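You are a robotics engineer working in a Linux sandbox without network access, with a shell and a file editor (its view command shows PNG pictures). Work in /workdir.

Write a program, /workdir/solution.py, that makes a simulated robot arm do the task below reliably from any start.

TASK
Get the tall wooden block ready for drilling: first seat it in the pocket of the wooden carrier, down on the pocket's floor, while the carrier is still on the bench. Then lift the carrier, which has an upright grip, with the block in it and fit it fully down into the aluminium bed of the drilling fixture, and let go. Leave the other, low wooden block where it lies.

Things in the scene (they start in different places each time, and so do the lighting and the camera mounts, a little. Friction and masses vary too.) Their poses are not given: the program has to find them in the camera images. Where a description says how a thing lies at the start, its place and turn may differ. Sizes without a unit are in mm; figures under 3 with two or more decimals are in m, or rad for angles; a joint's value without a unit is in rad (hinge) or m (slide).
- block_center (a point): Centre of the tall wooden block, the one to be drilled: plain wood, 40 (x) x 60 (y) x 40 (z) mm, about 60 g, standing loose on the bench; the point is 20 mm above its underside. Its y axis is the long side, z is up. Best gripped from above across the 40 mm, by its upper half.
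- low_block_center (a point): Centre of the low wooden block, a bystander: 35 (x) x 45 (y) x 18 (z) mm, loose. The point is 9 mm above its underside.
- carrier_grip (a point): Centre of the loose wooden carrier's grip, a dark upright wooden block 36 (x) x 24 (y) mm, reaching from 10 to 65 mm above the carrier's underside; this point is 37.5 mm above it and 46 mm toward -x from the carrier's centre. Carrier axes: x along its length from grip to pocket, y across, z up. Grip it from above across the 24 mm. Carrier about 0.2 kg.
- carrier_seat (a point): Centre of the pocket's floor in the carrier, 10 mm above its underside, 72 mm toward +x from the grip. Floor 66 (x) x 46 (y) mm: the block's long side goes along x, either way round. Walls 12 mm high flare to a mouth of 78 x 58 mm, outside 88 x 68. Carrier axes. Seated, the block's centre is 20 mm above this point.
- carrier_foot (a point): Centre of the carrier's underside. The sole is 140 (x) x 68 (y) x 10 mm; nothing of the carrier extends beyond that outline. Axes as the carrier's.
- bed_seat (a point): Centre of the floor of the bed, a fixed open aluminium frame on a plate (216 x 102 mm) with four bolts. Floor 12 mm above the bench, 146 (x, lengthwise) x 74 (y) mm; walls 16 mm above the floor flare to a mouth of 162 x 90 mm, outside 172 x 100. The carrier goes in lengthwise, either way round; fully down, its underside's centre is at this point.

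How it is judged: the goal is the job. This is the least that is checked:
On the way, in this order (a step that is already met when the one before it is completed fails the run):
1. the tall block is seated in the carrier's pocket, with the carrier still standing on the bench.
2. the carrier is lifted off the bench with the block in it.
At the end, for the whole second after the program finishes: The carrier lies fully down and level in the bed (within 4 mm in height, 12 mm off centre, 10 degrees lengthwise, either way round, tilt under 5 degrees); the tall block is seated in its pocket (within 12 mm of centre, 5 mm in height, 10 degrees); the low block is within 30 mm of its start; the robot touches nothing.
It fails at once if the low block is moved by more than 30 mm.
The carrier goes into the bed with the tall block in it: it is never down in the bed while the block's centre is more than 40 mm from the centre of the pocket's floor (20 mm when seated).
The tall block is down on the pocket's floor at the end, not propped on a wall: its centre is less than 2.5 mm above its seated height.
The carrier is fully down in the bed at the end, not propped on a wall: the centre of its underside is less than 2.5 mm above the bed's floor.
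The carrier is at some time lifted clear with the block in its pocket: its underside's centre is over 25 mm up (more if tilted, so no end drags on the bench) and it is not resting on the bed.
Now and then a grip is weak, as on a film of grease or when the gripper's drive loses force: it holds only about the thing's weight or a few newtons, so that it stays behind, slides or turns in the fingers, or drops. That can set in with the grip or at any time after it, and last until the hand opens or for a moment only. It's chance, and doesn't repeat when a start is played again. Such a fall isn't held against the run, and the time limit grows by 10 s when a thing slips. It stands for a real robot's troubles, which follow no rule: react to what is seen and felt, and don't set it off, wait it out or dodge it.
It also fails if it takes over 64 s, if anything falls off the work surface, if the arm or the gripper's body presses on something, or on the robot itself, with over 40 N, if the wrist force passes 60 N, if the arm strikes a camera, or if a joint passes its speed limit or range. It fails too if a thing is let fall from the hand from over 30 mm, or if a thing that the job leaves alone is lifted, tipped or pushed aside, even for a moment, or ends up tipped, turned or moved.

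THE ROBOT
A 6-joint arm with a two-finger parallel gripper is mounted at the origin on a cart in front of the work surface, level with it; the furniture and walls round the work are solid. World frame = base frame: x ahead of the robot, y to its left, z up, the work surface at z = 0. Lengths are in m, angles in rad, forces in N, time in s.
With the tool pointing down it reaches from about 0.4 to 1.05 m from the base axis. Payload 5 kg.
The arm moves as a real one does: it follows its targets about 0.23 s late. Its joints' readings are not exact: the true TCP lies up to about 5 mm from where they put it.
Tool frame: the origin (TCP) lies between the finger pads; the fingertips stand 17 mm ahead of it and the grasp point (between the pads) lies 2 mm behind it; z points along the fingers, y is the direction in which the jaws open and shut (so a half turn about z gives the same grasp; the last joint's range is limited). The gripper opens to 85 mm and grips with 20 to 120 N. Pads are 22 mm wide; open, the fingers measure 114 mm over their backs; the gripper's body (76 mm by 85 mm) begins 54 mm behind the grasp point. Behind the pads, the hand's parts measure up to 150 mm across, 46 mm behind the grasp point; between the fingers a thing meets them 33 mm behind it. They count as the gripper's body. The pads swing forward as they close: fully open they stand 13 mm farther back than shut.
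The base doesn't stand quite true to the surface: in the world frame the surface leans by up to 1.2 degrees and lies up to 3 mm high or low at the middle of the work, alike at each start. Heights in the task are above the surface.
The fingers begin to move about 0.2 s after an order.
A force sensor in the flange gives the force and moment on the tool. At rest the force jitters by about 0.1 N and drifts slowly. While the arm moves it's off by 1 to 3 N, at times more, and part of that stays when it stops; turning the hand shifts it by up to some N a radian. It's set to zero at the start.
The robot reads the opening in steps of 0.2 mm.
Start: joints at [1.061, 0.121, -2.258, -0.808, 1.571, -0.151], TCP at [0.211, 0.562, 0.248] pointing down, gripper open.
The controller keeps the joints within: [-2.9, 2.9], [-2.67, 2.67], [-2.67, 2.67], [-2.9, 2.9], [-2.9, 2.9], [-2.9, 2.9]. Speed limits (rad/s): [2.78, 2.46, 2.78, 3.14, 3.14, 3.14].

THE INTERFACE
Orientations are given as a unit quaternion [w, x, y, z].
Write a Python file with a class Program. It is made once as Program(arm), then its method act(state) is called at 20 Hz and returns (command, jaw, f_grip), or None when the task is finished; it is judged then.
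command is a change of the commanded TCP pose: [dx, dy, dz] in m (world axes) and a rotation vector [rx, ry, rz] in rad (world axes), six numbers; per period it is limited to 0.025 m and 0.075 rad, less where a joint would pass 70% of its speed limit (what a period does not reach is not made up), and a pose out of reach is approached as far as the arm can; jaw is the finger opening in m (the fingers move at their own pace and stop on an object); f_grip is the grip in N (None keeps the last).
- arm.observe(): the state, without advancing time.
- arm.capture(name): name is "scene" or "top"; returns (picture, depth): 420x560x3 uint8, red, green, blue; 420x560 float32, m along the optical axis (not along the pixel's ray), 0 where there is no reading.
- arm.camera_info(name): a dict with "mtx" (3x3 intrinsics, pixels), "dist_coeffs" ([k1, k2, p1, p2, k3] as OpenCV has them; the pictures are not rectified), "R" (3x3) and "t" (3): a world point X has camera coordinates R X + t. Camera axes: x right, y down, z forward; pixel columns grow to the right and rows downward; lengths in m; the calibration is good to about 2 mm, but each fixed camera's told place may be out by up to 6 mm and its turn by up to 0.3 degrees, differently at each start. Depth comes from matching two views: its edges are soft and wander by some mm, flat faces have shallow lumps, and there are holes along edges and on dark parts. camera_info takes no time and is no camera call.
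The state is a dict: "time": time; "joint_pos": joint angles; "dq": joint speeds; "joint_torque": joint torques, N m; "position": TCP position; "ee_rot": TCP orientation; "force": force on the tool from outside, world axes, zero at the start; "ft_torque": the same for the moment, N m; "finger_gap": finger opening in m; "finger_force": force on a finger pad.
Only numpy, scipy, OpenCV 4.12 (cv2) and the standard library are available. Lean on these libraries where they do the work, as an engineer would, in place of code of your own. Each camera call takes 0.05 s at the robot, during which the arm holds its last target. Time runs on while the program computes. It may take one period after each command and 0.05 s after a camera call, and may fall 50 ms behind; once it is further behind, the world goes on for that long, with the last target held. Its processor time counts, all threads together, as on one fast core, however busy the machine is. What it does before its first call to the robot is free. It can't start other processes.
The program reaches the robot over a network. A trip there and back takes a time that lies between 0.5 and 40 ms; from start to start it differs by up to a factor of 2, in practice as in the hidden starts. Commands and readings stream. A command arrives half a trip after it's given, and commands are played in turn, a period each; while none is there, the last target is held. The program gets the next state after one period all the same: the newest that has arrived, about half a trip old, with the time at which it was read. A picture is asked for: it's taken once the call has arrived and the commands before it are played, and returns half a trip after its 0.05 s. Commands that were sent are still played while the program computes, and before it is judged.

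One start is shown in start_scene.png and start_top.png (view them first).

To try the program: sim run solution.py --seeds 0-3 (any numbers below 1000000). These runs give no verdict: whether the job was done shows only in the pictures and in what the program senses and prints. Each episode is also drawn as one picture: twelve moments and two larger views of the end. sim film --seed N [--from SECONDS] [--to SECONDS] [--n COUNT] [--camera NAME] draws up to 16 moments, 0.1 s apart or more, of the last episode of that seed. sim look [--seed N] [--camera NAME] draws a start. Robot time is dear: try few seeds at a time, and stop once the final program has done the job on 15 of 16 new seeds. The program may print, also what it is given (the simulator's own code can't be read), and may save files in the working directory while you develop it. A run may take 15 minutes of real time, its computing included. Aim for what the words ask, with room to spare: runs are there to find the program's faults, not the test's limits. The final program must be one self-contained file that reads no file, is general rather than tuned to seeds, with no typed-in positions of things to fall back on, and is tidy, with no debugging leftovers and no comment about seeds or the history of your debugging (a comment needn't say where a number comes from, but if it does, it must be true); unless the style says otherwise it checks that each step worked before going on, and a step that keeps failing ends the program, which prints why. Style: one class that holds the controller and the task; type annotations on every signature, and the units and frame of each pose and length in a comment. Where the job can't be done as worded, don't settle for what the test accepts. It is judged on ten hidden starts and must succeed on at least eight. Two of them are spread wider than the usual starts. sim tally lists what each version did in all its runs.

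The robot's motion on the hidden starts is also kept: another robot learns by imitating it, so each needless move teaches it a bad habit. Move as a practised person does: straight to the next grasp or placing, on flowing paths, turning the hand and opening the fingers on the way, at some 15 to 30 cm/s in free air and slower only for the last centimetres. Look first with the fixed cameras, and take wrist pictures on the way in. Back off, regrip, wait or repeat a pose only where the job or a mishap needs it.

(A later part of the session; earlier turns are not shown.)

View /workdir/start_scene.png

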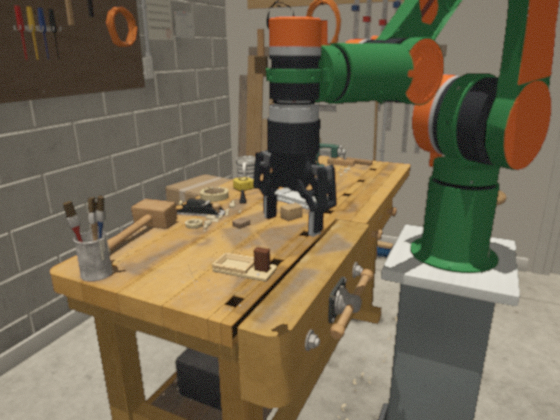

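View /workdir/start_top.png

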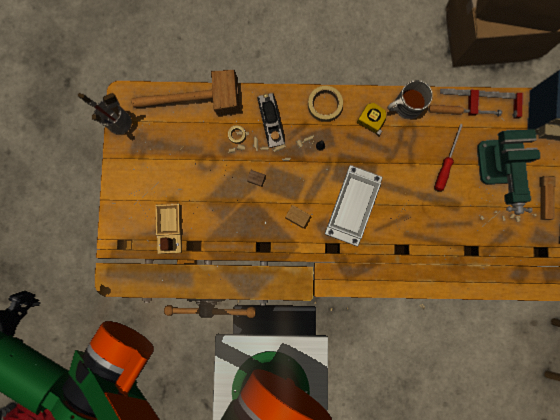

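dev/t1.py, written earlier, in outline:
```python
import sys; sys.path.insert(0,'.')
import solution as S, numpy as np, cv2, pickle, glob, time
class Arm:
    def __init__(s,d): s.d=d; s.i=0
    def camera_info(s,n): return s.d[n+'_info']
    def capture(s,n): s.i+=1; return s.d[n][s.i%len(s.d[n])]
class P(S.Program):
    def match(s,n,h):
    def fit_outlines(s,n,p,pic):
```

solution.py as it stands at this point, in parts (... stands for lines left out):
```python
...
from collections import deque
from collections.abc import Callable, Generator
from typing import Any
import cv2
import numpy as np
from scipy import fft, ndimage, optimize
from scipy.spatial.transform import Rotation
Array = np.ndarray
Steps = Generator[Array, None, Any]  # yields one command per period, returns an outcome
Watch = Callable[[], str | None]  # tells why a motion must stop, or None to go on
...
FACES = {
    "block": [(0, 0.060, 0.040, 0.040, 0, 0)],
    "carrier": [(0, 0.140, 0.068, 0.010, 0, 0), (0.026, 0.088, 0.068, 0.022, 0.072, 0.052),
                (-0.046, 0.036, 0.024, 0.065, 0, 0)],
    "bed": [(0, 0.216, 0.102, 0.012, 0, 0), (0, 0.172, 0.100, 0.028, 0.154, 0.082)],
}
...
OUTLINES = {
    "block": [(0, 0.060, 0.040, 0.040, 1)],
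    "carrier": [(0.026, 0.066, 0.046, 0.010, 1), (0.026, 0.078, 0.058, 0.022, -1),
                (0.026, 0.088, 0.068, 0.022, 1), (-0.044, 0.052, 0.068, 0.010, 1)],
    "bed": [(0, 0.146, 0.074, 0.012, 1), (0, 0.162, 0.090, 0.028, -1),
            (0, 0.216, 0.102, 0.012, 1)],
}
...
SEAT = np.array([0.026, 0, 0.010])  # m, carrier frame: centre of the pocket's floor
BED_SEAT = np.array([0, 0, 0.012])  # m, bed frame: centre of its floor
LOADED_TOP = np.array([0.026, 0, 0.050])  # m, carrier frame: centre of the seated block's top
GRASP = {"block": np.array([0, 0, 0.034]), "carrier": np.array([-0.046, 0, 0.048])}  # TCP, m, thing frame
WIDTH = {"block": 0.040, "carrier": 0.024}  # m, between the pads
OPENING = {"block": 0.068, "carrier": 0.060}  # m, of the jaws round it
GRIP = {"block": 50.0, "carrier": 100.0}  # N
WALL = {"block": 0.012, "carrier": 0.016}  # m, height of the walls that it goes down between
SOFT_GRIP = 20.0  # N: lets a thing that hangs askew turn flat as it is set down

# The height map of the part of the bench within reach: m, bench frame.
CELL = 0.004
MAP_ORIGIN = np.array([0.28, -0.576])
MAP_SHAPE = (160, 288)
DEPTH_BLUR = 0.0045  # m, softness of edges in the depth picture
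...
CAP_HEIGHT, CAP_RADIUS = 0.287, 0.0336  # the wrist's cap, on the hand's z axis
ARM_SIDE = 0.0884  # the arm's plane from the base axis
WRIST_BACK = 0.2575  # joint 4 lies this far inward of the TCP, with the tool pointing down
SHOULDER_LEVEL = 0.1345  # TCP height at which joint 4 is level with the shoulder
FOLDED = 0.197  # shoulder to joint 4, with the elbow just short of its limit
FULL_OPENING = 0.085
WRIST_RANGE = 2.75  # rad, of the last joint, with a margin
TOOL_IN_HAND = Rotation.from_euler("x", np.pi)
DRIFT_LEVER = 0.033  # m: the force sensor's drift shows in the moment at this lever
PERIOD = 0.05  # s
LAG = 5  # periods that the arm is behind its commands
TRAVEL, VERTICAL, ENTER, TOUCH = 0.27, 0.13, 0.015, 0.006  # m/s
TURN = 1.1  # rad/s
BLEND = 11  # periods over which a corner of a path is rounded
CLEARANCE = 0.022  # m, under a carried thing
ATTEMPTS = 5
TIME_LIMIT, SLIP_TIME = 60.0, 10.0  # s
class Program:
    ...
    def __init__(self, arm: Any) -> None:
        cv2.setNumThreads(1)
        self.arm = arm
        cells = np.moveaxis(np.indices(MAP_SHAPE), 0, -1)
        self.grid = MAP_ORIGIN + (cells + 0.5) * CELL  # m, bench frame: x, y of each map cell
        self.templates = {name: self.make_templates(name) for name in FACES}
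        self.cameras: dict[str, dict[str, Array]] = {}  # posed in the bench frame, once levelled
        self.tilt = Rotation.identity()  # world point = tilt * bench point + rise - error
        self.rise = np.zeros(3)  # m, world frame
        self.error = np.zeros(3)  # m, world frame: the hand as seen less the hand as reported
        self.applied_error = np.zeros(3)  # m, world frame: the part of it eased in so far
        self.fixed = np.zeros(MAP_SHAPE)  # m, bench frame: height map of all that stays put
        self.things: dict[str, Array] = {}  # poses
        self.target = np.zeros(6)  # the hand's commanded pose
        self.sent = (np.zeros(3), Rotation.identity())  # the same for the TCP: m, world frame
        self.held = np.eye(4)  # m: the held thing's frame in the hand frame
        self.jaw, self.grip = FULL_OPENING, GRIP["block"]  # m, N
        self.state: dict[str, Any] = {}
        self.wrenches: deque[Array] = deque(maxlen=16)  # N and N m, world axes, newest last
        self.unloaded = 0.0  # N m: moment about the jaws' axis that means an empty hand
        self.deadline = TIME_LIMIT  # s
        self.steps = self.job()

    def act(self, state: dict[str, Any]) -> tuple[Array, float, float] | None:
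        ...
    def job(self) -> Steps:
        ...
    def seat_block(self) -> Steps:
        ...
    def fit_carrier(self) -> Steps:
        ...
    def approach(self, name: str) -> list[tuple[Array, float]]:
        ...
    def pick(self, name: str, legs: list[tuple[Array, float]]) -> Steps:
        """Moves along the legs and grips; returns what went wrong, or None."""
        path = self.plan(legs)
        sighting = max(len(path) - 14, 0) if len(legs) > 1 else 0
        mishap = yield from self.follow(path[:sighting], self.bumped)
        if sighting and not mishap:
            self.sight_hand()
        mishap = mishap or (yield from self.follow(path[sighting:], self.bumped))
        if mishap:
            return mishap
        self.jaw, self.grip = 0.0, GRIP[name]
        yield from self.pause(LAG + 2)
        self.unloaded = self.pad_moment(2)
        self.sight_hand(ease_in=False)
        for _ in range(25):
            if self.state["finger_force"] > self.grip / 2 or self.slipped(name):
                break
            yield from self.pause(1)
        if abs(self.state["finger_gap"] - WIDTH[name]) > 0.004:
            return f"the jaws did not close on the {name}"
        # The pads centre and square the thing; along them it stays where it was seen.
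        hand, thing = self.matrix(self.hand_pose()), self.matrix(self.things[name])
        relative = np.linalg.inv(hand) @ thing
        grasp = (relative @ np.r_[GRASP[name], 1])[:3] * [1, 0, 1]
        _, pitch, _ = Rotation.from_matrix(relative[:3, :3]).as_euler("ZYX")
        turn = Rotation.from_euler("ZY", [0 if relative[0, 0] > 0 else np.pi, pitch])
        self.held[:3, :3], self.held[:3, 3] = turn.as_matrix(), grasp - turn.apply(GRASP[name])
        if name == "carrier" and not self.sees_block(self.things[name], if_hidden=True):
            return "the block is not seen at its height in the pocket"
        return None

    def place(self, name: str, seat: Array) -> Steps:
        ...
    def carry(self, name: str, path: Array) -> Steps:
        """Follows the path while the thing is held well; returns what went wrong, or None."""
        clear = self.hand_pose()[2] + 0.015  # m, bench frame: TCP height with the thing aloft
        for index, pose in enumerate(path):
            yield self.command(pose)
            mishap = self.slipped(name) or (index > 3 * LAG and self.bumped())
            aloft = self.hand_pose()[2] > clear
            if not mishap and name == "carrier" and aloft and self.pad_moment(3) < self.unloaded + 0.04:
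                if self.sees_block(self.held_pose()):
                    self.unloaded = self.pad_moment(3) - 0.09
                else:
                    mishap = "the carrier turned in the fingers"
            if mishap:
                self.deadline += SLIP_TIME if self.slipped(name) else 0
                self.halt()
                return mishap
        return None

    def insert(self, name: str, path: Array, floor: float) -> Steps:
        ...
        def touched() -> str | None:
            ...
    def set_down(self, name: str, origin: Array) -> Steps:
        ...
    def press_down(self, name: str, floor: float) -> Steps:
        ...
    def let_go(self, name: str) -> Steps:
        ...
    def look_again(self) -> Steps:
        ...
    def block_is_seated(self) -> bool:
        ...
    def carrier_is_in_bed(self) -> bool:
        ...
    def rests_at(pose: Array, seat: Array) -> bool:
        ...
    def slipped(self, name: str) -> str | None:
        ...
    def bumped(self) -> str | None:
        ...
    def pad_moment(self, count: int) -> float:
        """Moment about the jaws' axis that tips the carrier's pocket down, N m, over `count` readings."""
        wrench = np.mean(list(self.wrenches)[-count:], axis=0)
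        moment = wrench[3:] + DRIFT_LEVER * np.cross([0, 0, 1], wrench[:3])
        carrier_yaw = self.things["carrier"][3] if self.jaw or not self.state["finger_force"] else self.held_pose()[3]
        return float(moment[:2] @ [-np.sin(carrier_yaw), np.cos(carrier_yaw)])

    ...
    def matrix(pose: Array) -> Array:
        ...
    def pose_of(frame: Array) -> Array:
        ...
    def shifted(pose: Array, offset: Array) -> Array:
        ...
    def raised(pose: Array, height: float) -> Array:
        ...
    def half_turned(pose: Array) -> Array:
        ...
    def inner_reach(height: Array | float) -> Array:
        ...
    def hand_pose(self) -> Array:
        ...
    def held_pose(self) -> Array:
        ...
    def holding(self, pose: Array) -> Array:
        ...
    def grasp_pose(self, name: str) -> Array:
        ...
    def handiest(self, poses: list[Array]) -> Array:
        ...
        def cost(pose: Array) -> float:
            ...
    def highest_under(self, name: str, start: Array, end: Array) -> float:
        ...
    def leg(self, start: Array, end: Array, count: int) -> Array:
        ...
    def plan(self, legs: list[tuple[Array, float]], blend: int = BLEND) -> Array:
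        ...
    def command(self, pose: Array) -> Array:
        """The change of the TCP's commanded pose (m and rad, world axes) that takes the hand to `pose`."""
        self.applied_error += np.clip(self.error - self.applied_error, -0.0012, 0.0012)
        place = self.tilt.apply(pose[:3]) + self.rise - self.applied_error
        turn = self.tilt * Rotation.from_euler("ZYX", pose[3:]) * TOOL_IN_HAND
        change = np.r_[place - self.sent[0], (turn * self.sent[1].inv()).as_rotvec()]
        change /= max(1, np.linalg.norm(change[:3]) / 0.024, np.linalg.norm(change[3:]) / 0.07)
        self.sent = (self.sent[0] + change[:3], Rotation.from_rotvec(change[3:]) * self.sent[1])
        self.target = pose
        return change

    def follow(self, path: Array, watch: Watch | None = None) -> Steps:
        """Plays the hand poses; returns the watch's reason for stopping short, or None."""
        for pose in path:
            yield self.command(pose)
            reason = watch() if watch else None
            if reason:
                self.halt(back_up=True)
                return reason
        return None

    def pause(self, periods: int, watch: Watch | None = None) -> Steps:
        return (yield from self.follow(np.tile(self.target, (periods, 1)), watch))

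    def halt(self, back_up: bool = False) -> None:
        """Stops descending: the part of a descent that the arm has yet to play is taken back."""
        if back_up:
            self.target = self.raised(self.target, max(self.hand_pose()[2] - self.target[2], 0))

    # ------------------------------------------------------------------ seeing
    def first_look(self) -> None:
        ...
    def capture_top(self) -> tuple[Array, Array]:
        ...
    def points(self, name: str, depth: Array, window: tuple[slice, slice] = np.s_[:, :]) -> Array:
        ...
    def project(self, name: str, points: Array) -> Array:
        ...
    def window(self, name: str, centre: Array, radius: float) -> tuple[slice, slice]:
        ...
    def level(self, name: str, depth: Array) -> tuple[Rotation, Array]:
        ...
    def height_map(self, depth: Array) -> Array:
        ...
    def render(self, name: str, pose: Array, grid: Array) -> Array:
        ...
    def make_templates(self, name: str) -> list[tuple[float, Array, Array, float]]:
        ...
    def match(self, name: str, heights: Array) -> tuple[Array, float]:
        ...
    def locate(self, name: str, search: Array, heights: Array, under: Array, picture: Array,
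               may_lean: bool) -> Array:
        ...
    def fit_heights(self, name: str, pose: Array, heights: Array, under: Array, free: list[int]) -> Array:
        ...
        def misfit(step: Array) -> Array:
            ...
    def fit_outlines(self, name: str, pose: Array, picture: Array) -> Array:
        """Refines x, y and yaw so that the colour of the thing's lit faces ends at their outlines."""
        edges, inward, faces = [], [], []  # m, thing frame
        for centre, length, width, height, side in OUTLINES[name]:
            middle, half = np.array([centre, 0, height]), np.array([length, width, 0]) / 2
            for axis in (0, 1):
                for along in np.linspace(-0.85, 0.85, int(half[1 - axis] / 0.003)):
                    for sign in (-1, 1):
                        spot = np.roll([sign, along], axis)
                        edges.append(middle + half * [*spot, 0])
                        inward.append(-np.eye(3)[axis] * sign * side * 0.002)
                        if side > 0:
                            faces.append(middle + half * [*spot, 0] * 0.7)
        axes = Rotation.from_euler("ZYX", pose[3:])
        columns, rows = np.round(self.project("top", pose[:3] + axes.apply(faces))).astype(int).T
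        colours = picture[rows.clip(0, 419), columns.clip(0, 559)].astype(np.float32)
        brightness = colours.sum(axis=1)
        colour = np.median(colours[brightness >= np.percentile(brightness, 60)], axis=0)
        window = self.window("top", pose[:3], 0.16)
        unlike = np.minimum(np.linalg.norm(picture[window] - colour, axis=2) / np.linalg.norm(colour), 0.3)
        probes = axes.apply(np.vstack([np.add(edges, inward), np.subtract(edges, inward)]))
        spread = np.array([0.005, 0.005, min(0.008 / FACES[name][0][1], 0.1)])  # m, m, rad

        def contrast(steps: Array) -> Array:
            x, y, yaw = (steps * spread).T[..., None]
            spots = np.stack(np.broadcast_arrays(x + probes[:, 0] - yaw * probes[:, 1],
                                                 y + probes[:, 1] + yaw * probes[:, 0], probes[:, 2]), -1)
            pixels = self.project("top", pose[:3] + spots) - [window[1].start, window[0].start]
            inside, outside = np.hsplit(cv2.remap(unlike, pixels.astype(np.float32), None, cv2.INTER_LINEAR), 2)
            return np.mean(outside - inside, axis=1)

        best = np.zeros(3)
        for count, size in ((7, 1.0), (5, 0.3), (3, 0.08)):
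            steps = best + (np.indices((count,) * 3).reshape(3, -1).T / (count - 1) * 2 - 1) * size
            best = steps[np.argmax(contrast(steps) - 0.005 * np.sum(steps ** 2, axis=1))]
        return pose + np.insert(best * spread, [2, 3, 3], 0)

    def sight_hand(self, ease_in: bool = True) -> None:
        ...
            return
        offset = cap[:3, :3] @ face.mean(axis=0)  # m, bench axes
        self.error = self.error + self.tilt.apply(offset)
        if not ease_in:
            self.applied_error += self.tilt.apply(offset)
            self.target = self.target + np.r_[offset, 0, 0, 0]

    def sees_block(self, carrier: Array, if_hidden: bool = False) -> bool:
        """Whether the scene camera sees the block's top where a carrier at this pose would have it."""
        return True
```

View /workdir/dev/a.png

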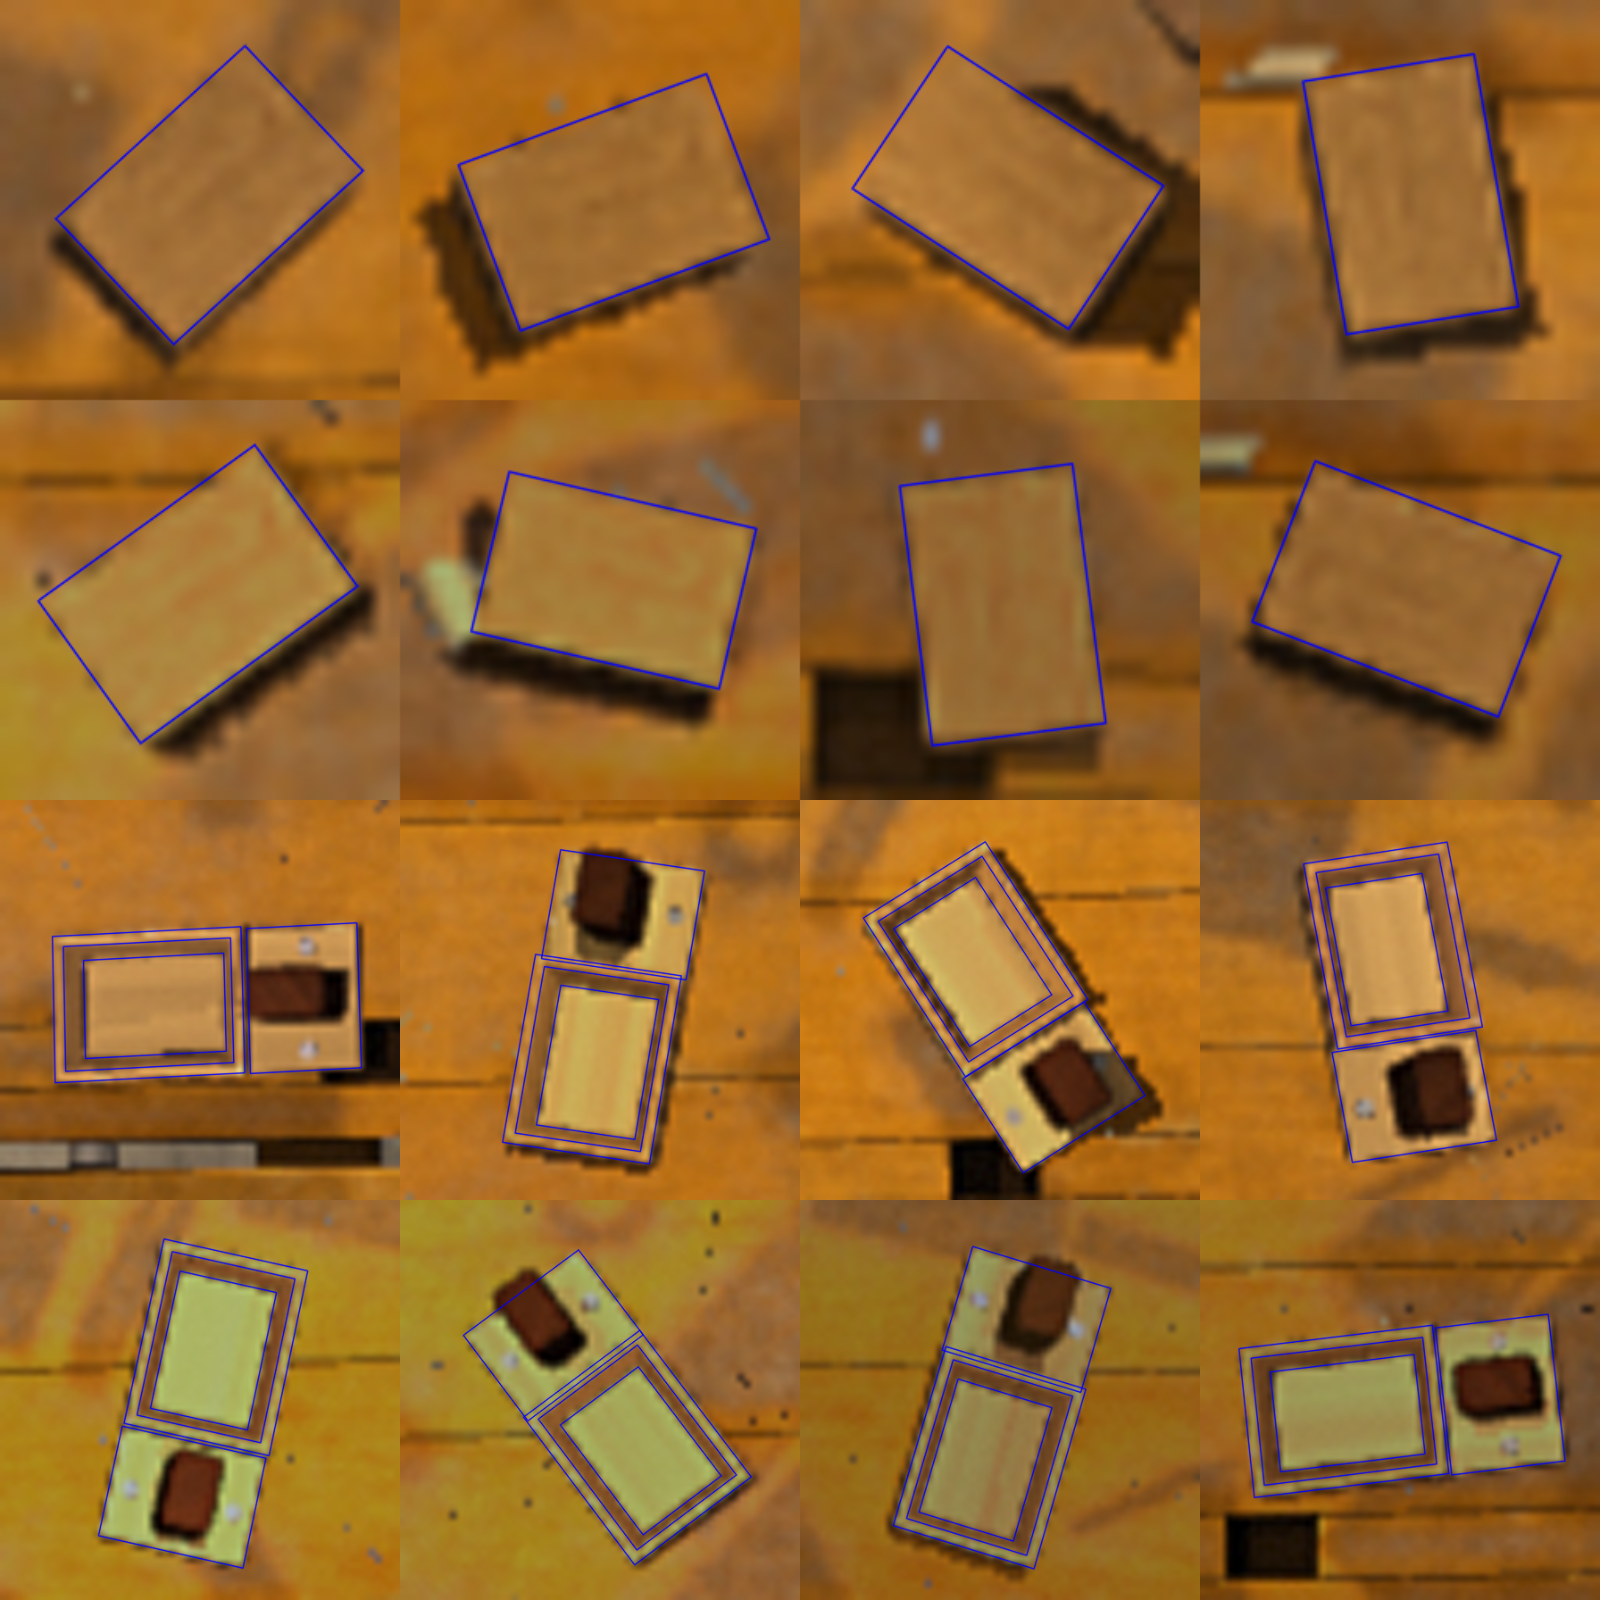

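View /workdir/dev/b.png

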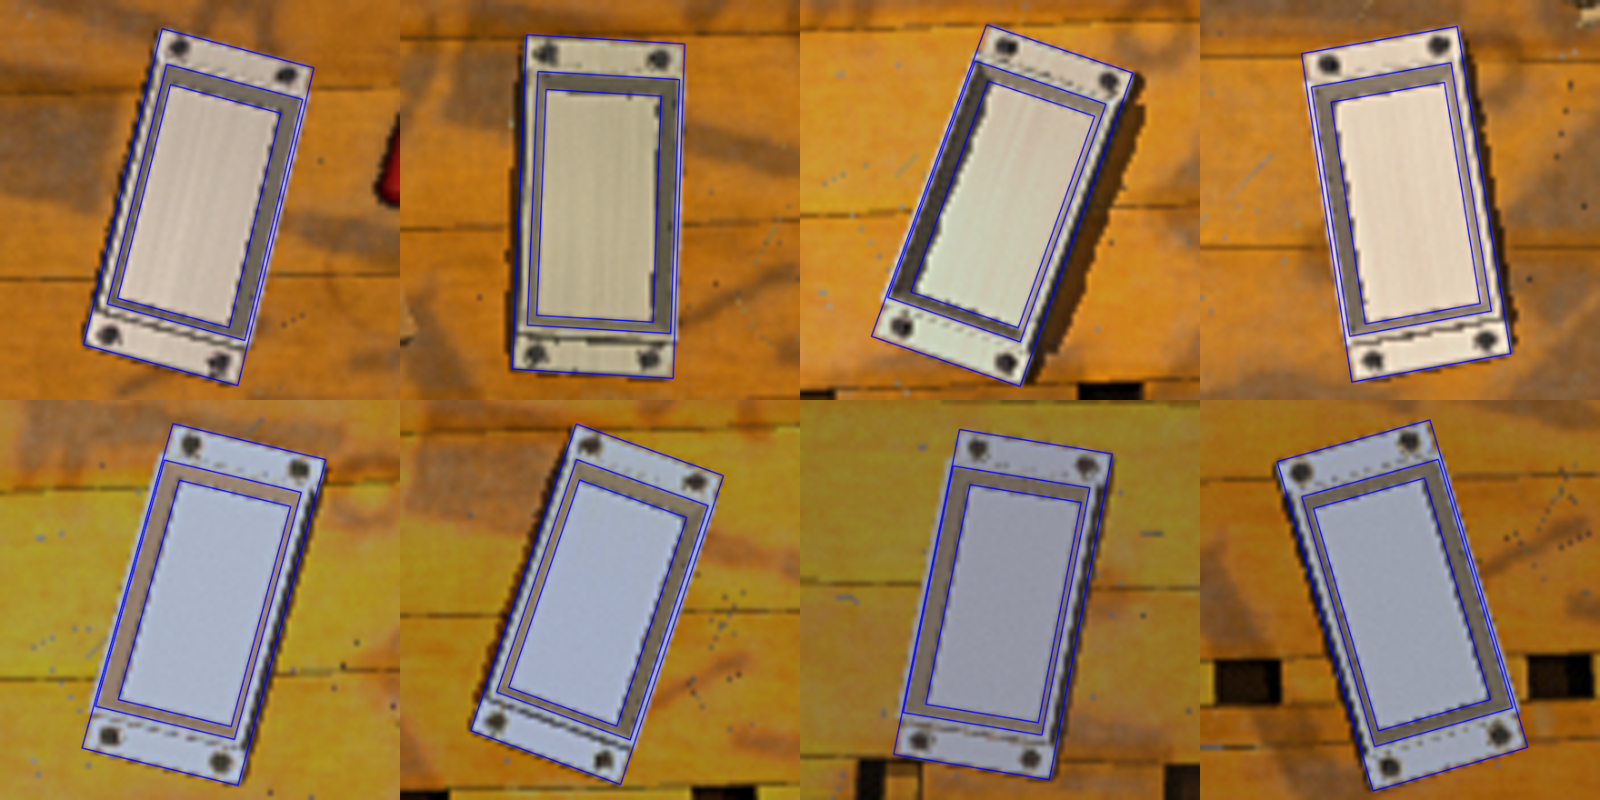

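```bash
cd /workdir; cat > dev/t2.py <<'E'
import sys; sys.path[:0]=['.','dev']
from t1 import *
import matplotlib
E
python3 -c "import matplotlib" ; cat > dev/t2.py <<'E'
import sys; sys.path[:0]=['.','dev']
from t1 import *
rows=[]
for f in sorted(glob.glob('data/e*.pkl')):
    e=pickle.load(open(f,'rb')); d=dict(top=e['first'],scene=[e['caps'][0]['scene']],top_info=e['info']['top'],scene_info=e['info']['scene'])
    p=P(Arm(d)); p.state=e['caps'][0]['s']; p.first_look(); tiles=[]
    for c in e['caps'][1:]:
        d['top']=[c['top']]; p.arm.observe=lambda:c['s2']; t=time.process_time(); p.sight_hand(); print(c['tag'],p.error*1e3,p.hand_pose()[:3]*1e3,time.process_time()-t)
        if c['tag'] in('pre2','lifted2','hover2','down2'):
            h=p.hand_pose()
            if c['tag']=='pre2': rel=np.linalg.inv(p.matrix(h))@p.matrix(p.things['carrier'])
            F=p.matrix(h)@rel
            top=(F@np.r_[S.LOADED_TOP,1])[:3]
            w=p.window('scene',top,.08); X=(p.points('scene',c['scene'][1],w)-top)@F[:3,:3]; col=c['scene'][0][w]
            m=(abs(X[...,0])<.09)&(abs(X[...,1])<.05)
            im=np.full((400,400,3),255,np.uint8)
            for x,cc in zip(X[m],col[m]):
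                cv2.circle(im,(int(200+x[0]*2200),int(80-x[2]*2200)),1,tuple(int(v) for v in cc[::-1]),-1)
                if x[2]>-.02: cv2.circle(im,(int(200+x[0]*2200),int(310-x[1]*2200)),1,tuple(int(v) for v in cc[::-1]),-1)
            cv2.rectangle(im,(134,80),(266,168),(255,0,0)); cv2.rectangle(im,(134,266),(266,354),(255,0,0)); tiles.append(im)
    rows.append(np.hstack(tiles))
cv2.imwrite('dev/a.png',np.vstack(rows))
E
python3 dev/t2.py
```

View /workdir/dev/a.png

```text
       bed 0.07 [560.1 247.2  10.4] coarse [-2.1 -1.2 -0.4] depth [ 0.4  0.3 -0.2]
   carrier 0.05 [ 550.1 -316.5    9. ] coarse [ 3.9 -1.5  1. ] depth [ 2.6 -1.7  1.3]
     block 0.04 [623.6 -62.6   9.4] coarse [2.4 0.6 0.6] depth [ 1.3 -0.4  1.9]
app [4.6 0.  0.1] [423.4 248.5 188.1] 0.001683249999999914
app [ 2.8 -2.   0.2] [629.3 -64.6 120.9] 0.0011983609999999256
pre [ 3.4 -2.6  1.4] [629.9 -65.2  36.4] 0.0009938400000000236
closed [ 3.2 -2.6  0.3] [629.9 -65.1  34.8] 0.0009595510000000029
lifted [ 3.1 -1.8 -1.2] [629.5 -65.1 118. ] 0.00109625999999996
hover [ 1.  -1.5  2.3] [ 581.4 -317.1   73.2] 0.0010261809999998484
down [ 1.  -2.1  0.4] [ 582.1 -318.1   55.6] 0.0010222400000001741
pre2 [ 1.7 -1.5 -0.7] [ 510.9 -325.9   51.3] 0.0010345899999999464
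lifted2 [ 1.2 -1.3 -1.6] [ 510.  -326.5  107.8] 0.0011992300000001066
hover2 [ 5.3 -1.   0. ] [518.5 238.   91. ] 0.0010679399999999895
down2 [ 5.  -1.1  1.1] [519.2 238.7  65.1] 0.0010898100000000799
end [ 5.7 -0.8 -7. ] [520.3 238.1 141.8] 0.0010455300000000722
       bed 0.07 [535.1 298.4 160.2] coarse [ 2.9 -0.4 -0.2] depth [0.4 0.7 1.1]
   carrier 0.09 [ 478.2 -174.3   30.6] coarse [ 3.8  0.3 -0.6] depth [ 1.7 -1.3  0.4]
     block 0.08 [546.5  31.5  54.8] coarse [-0.5  2.5  5.2] depth [-0.8  0.4  3.4]
app [4.4 0.6 2.6] [383.9 297.2 188.7] 0.0013002609999999137
app [3.  0.1 4.4] [549.9  33.6 124.9] 0.0012045199999999312
pre [ 4.  -0.5  4.2] [551.   33.   39.7] 0.0009998209999999563
closed [ 4.2 -0.6  3.5] [550.9  32.9  38. ] 0.0009814299999999498
lifted [ 3.6 -0.5  2.2] [550.2  32.3 120.9] 0.0011510210000000853
hover [2.8 0.4 3.2] [ 508.4 -161.6   74.4] 0.0010657899999999554
down [3.3 0.3 2. ] [ 509.4 -161.7   46.8] 0.0009503210000001427
pre2 [3.7 0.5 1.5] [ 446.8 -196.7   53.5] 0.001014610000000138
lifted2 [2.5 0.5 1.5] [ 445.3 -197.5  110.7] 0.0011660210000001836
hover2 [ 5.2 -0.   3. ] [497.1 308.9  93.7] 0.0010598000000001662
down2 [5.3 0.  3.6] [496.9 308.8  73.7] 0.0011216710000001573
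end [ 5.  -0.2 -2.6] [498.2 308.6 145.4] 0.0009937899999998834
Traceback (most recent call last):
  File "<string>", line 1, in <module>
    import matplotlib
ModuleNotFoundError: No module named 'matplotlib'
```

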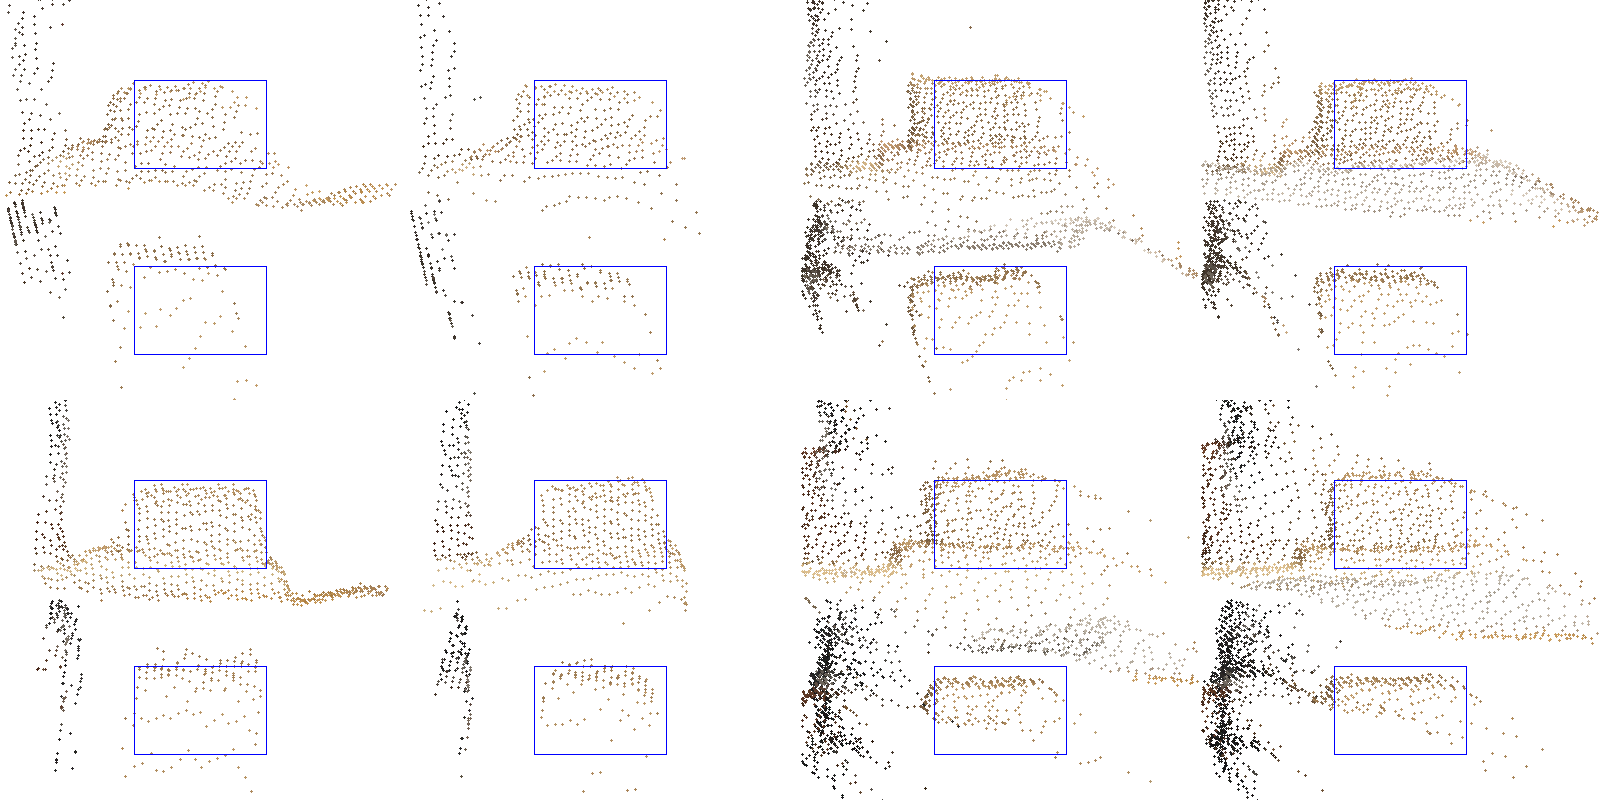

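```bash
cd /workdir; python3 - <<'E'
s=open('solution.py').read()
i=s.index('    def sees_block(')
s=s[:i]+'''    def sees_block(self, carrier: Array, if_hidden: bool = True) -> bool:
        """Whether the scene camera sees the block as high as a carrier at this pose would have it."""
        depth = self.arm.capture("scene")[1]
        top = self.matrix(self.shifted(carrier, LOADED_TOP))
        points = self.points("scene", depth, self.window("scene", top[:3, 3], 0.06)).reshape(-1, 3)
        points = (points - top[:3, 3]) @ top[:3, :3]  # m, carrier axes, from the block's top
        heights = points[np.all(abs(points - [0, 0, -0.009]) < [0.036, 0.036, 0.021], axis=1), 2]
        if len(heights) > 25 and np.percentile(heights, 90) > -0.009:
            return True
        camera = self.cameras["scene"]
        distance = (camera["R"] @ top[:3, 3] + camera["t"])[2]
        hidden = np.mean(depth[self.window("scene", top[:3, 3], 0.02)] < distance - 0.05) > 0.5
        return bool(hidden and if_hidden)
'''
s=s.replace('''        carrier_yaw = self.things["carrier"][3] if self.jaw or not self.state["finger_force"] else self.held_pose()[3]
        return float(moment[:2] @ [-np.sin(carrier_yaw), np.cos(carrier_yaw)])
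''','''        yaw = self.hand_pose()[3]
        return float(moment[:2] @ [-np.sin(yaw), np.cos(yaw)])

    def sagged(self) -> bool:
        """Whether the carrier's overhanging weight has gone from the fingers, and the camera agrees."""
        side = np.sign(self.held[0, 0])
        if (self.pad_moment(3) - self.unloaded) * side > OVERHANG / 2:
            return False
        if not self.sees_block(self.held_pose(), if_hidden=False):
            return True
        self.unloaded = self.pad_moment(3) - OVERHANG * side
        return False
''')
s=s.replace('"""Moment about the jaws\' axis that tips the carrier\'s pocket down, N m, over `count` readings."""','"""Moment about the hand\'s y axis, N m, over the last `count` readings."""')
s=s.replace('''            if not mishap and name == "carrier" and aloft and self.pad_moment(3) < self.unloaded + 0.04:
                if self.sees_block(self.held_pose()):
                    self.unloaded = self.pad_moment(3) - 0.09
                else:
                    mishap = "the carrier turned in the fingers"
''','''            if not mishap and name == "carrier" and aloft and self.sagged():
                mishap = "the carrier turned in the fingers"
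''')
s=s.replace('''                self.halt()
''','')
s=s.replace("self.sees_block(self.things[name], if_hidden=True)","self.sees_block(self.things[name])")
s=s.replace("SOFT_GRIP = ","OVERHANG = 0.09  # N m: the loaded carrier's moment about its grip, at the low end\nSOFT_GRIP = ")
s=s.replace("min(0.008 / FACES[name][0][1], 0.1)","0.009 / FACES[name][0][1]")
s=s.replace("self.halt(back_up=True)","self.halt()").replace("def halt(self, back_up: bool = False)","def halt(self)").replace("        if back_up:\n            self.target =","        self.target =")
open('solution.py','w').write(s)
E
cat > dev/wrap.py <<'E'

import pickle as _pk, time as _t
np.set_printoptions(precision=1,suppress=True,linewidth=200)
_Base=Program
class _Arm:
    def __init__(s,a,p): s.a=a; s.p=p; s.caps=[]
    def observe(s): return s.a.observe()
    def camera_info(s,n): return s.a.camera_info(n)
    def capture(s,n):
        r=s.a.capture(n); s.caps.append((n,s.p.state['time'],r)); return r
class Program(_Base):
    def __init__(s,arm): super().__init__(_Arm(arm,s)); s.log=[]; s.tag=''; s.first=None
    def say(s,*a): print('%.2f'%s.state['time'],*a)
    def fault(s,r): return r
    def act(s,st):
        r=super().act(st)
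        if r is not None: r=s.fault(r)
        s.log.append(dict(st,target=s.target.copy(),hand=s.hand_pose(),sent=s.sent[0].copy(),jaw=s.jaw,tag=s.tag,load=(s.pad_moment(3)-s.unloaded)*np.sign(s.held[0,0])))
        if r is None:
            n=f'/workdir/data/r{_t.time_ns()}.pkl'; print(n)
            _pk.dump(dict(log=s.log,caps=s.arm.caps,info={n:s.arm.camera_info(n) for n in('top','scene')},things=s.things),open(n,'wb'))
        return r
    def show(s): s.say({k:(v*[1e3,1e3,1e3,57.3,57.3,57.3]).round(1).tolist() for k,v in s.things.items()})
    def first_look(s): super().first_look(); s.show()
    def look_again(s): s.tag='look'; yield from super().look_again(); s.show()
    def pick(s,n,l): s.tag='pick '+n; r=yield from super().pick(n,l); s.say('picked',n,r,s.held[:3,3]*1e3,'err',s.error*1e3); return r
    def carry(s,n,p):
        s.tag='carry '+n; k=len(s.log); r=yield from super().carry(n,p)
        L=[l['load'] for l in s.log[k+14:]] or [0]
        if n=='carrier' or r: s.say('carried',r,'load %.3f..%.3f'%(min(L),max(L)))
        return r
    def insert(s,n,p,f):
        s.tag='insert '+n; k=len(s.log); r=yield from super().insert(n,p,f); s.say('inserted',r,'gap %.1f'%((s.hand_pose()[2]-f)*1e3),'ticks',len(s.log)-k,'err',s.error*1e3,'xy',(s.hand_pose()-s.target)[:2]*1e3); s.tag='release'; return r
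    def sees_block(s,c,if_hidden=True):
        r=super().sees_block(c,if_hidden); depth=s.arm.caps[-1][2][1]
        top=s.matrix(s.shifted(c,LOADED_TOP)); P=(s.points("scene",depth,s.window("scene",top[:3,3],.06)).reshape(-1,3)-top[:3,3])@top[:3,:3]
        h=P[np.all(abs(P-[0,0,-.009])<[.036,.036,.021],axis=1),2]
        s.say('  sees',r,len(h),'%.1f'%(np.percentile(h,90)*1e3) if len(h) else ''); return r
E
cat solution.py dev/wrap.py > dev/run.py; sim run dev/run.py --seeds 0-3
```

```text
seed 0: ran (33.74 s, 0.14 s of it while the program computed)
  peaks (forces smoothed over 0.04 s; joint_speed as a share of its limit): {'wrist_N': 37.01, 'joint_speed': 0.19}
  printed:
    0.00 {'bed': [560.1, 247.2, 0.0, 10.5, 0.0, 0.0], 'carrier': [550.1, -316.5, 0.0, 8.8, 0.0, 0.0], 'block': [623.6, -62.6, 0.0, 9.0, 0.0, 0.0]}
    4.97 picked block None [ -0.9   0.  -31.4] err [ 3.1 -1.9  0.5]
    5.67 carried the block slipped out load 0.000..0.000
    6.2 s: the block slipped out; looking again.
    8.67 {'bed': [560.1, 247.2, 0.0, 10.5, 0.0, 0.0], 'carrier': [549.9, -316.1, 1.4, 9.0, 0.0, 0.0], 'block': [620.4, -63.4, -1.3, 8.7, 4.8, 8.4]}
    12.20 picked block None [ -1.4   0.  -31.3] err [ 2.5 -1.8 -0.4]
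    15.77 inserted None gap 2.5 ticks 33 err [2.4 1.1 1.4] xy [0.1 0. ]
    16.12 picked carrier the hand met something [ -1.4   0.  -31.3] err [2.4 1.1 1.4]
    16.1 s: the hand met something; looking again.
    18.82 {'bed': [560.1, 247.2, 0.0, 10.5, 0.0, 0.0], 'carrier': [550.1, -317.4, 2.8, 9.0, 0.0, 0.0], 'block': [574.7, -313.3, 13.7, 8.5, -0.2, 4.9]}
    22.41   sees True 128 -6.4
    22.41 picked carrier None [ 45.4   0.  -43.5] err [ 1.4 -2.4 -1.7]
    25.52 carried None load 0.079..0.130
    25.59   sees True 250 -6.8
    29.61 inserted the carrier stopped 7 mm above its seat gap 6.9 ticks 79 err [ 4.6 -3.7  2.4] xy [0.2 0.3]
    29.9 s: the carrier stopped 7 mm above its seat; looking again.
    32.16 {'bed': [560.1, 247.2, 0.0, 10.5, 0.0, 0.0], 'carrier': [559.4, 248.4, 15.7, 11.2, 0.0, 0.0], 'block': [580.8, 248.3, 25.5, 11.3, 4.2, -1.9]}
    Done after 32.2 s.
    /workdir/data/r1799216909087578648.pkl
seed 1: ran (25.97 s, 0.13 s of it while the program computed)
  peaks (forces smoothed over 0.04 s; joint_speed as a share of its limit): {'wrist_N': 34.6, 'joint_speed': 0.29}
  printed:
    0.00 {'bed': [534.5, -255.7, 0.0, 175.7, 0.0, 0.0], 'carrier': [556.4, 276.6, 0.0, 170.4, 0.0, 0.0], 'block': [461.9, -101.2, 0.0, 109.9, 0.0, 0.0]}
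    4.97 picked block None [  1.3   0.  -31.6] err [-3.8  3.8 -1.8]
    9.29 inserted None gap 0.7 ticks 39 err [-3.2 -0.5  0.7] xy [0.1 0. ]
    9.64 picked carrier the hand met something [  1.3   0.  -31.6] err [-3.2 -0.5  0.7]
    9.6 s: the hand met something; looking again.
    12.24 {'bed': [534.5, -255.7, 0.0, 175.7, 0.0, 0.0], 'carrier': [557.6, 278.4, 1.5, 169.5, 0.0, 0.0], 'block': [527.0, 285.3, 11.6, 171.3, -8.2, 1.9]}
    16.03   sees True 482 -2.7
    16.03 picked carrier None [ 46.9   0.  -45. ] err [-3.   3.1 -0.4]
    19.00   sees True 204 -5.4
    19.37   sees True 164 -6.7
    19.68   sees True 149 -6.5
    20.00 carried None load 0.046..0.164
    20.07   sees True 156 -6.0
    22.99 inserted None gap 3.0 ticks 57 err [-4.9  6.5 -1.3] xy [ 0.2 -0.1]
    24.29   sees True 156 -2.2
    Done after 24.6 s.
    /workdir/data/r1799216901924119295.pkl
seed 2: ran (29.12 s, 0.15 s of it while the program computed)
  peaks (forces smoothed over 0.04 s; joint_speed as a share of its limit): {'wrist_N': 26.55, 'joint_speed': 0.33}
  printed:
    0.00 {'bed': [535.1, 298.4, 0.0, 160.0, 0.0, 0.0], 'carrier': [478.2, -174.3, 0.0, 30.5, 0.0, 0.0], 'block': [546.5, 31.5, 0.0, 54.7, 0.0, 0.0]}
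    4.50 picked block None [  0.7   0.  -31.7] err [ 4.2 -0.4  3.9]
    8.22 inserted None gap 1.0 ticks 39 err [3.6 3.1 4.1] xy [0.2 0.1]
    8.52 picked carrier the hand met something [  0.7   0.  -31.7] err [3.6 3.1 4.1]
    8.5 s: the hand met something; looking again.
    10.97 {'bed': [535.1, 298.4, 0.0, 160.0, 0.0, 0.0], 'carrier': [478.2, -174.8, 2.6, 29.8, 0.0, 0.0], 'block': [500.3, -165.1, 14.5, 30.1, 0.0, 0.0]}
    14.34   sees True 188 -6.0
    14.34 picked carrier None [ 44.6   0.  -42.3] err [ 3.6 -0.2  0.7]
    17.25 carried None load 0.064..0.137
    17.32   sees True 187 -3.2
    25.07 inserted the carrier stopped 6 mm above its seat gap 6.3 ticks 154 err [ 4.8 -5.6  5.4] xy [3.1 0.5]
    25.3 s: the carrier stopped 6 mm above its seat; looking again.
    27.57 {'bed': [535.1, 298.4, 0.0, 160.0, 0.0, 0.0], 'carrier': [538.3, 297.7, 15.2, 340.9, 0.0, 0.0], 'block': [552.2, 286.1, 24.7, 162.6, -5.3, 4.0]}
    Stopped after 27.6 s: the carrier lies in the bed without the block.
    /workdir/data/r1799216910375396540.pkl
seed 3: ran (30.13 s, 0.14 s of it while the program computed)
  peaks (forces smoothed over 0.04 s; joint_speed as a share of its limit): {'wrist_N': 31.86, 'joint_speed': 0.3}
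  printed:
    0.00 {'bed': [573.6, -353.7, 0.0, 164.4, 0.0, 0.0], 'carrier': [421.8, 297.2, 0.0, 92.5, 0.0, 0.0], 'block': [568.2, -112.3, 0.0, 131.9, 0.0, 0.0]}
    5.01 picked block None [  3.1   0.  -30.6] err [ 0.7 -5.9 -0.1]
    10.12 inserted None gap 2.4 ticks 33 err [ 1.  -4.1  0.4] xy [0.1 0. ]
    10.42 picked carrier the hand met something [  3.1   0.  -30.6] err [ 1.  -4.1  0.4]
    10.4 s: the hand met something; looking again.
    12.87 {'bed': [573.6, -353.7, 0.0, 164.4, 0.0, 0.0], 'carrier': [421.6, 295.9, 2.5, 92.4, 2.5, 3.3], 'block': [422.3, 325.0, 10.9, 92.0, 0.0, 0.0]}
    16.38   sees True 351 1.7
    16.38 picked carrier None [ 46.3   0.  -42.9] err [ 0.3 -4.8 -3. ]
    17.29   sees True 413 -0.6
    19.71 carried None load 0.056..0.247
    19.77   sees True 131 -6.4
    25.88 inserted the carrier stopped 9 mm above its seat gap 9.1 ticks 121 err [-1.2 -3.   2.3] xy [ 0.3 -0.1]
    26.1 s: the carrier stopped 9 mm above its seat; looking again.
    28.58 {'bed': [573.6, -353.7, 0.0, 164.4, 0.0, 0.0], 'carrier': [574.2, -352.8, 15.0, 344.6, 0.0, 0.0], 'block': [597.9, -357.0, 23.8, 166.1, -5.8, -3.0]}
    Done after 28.6 s.
    /workdir/data/r1799216903352291086.pkl
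seed 0 drawn, picture: /workdir/pics/film_14_0.png
seed 1 drawn, picture: /workdir/pics/film_14_1.png
seed 2 drawn, picture: /workdir/pics/film_14_2.png
seed 3 drawn, picture: /workdir/pics/film_14_3.png
4 run
```

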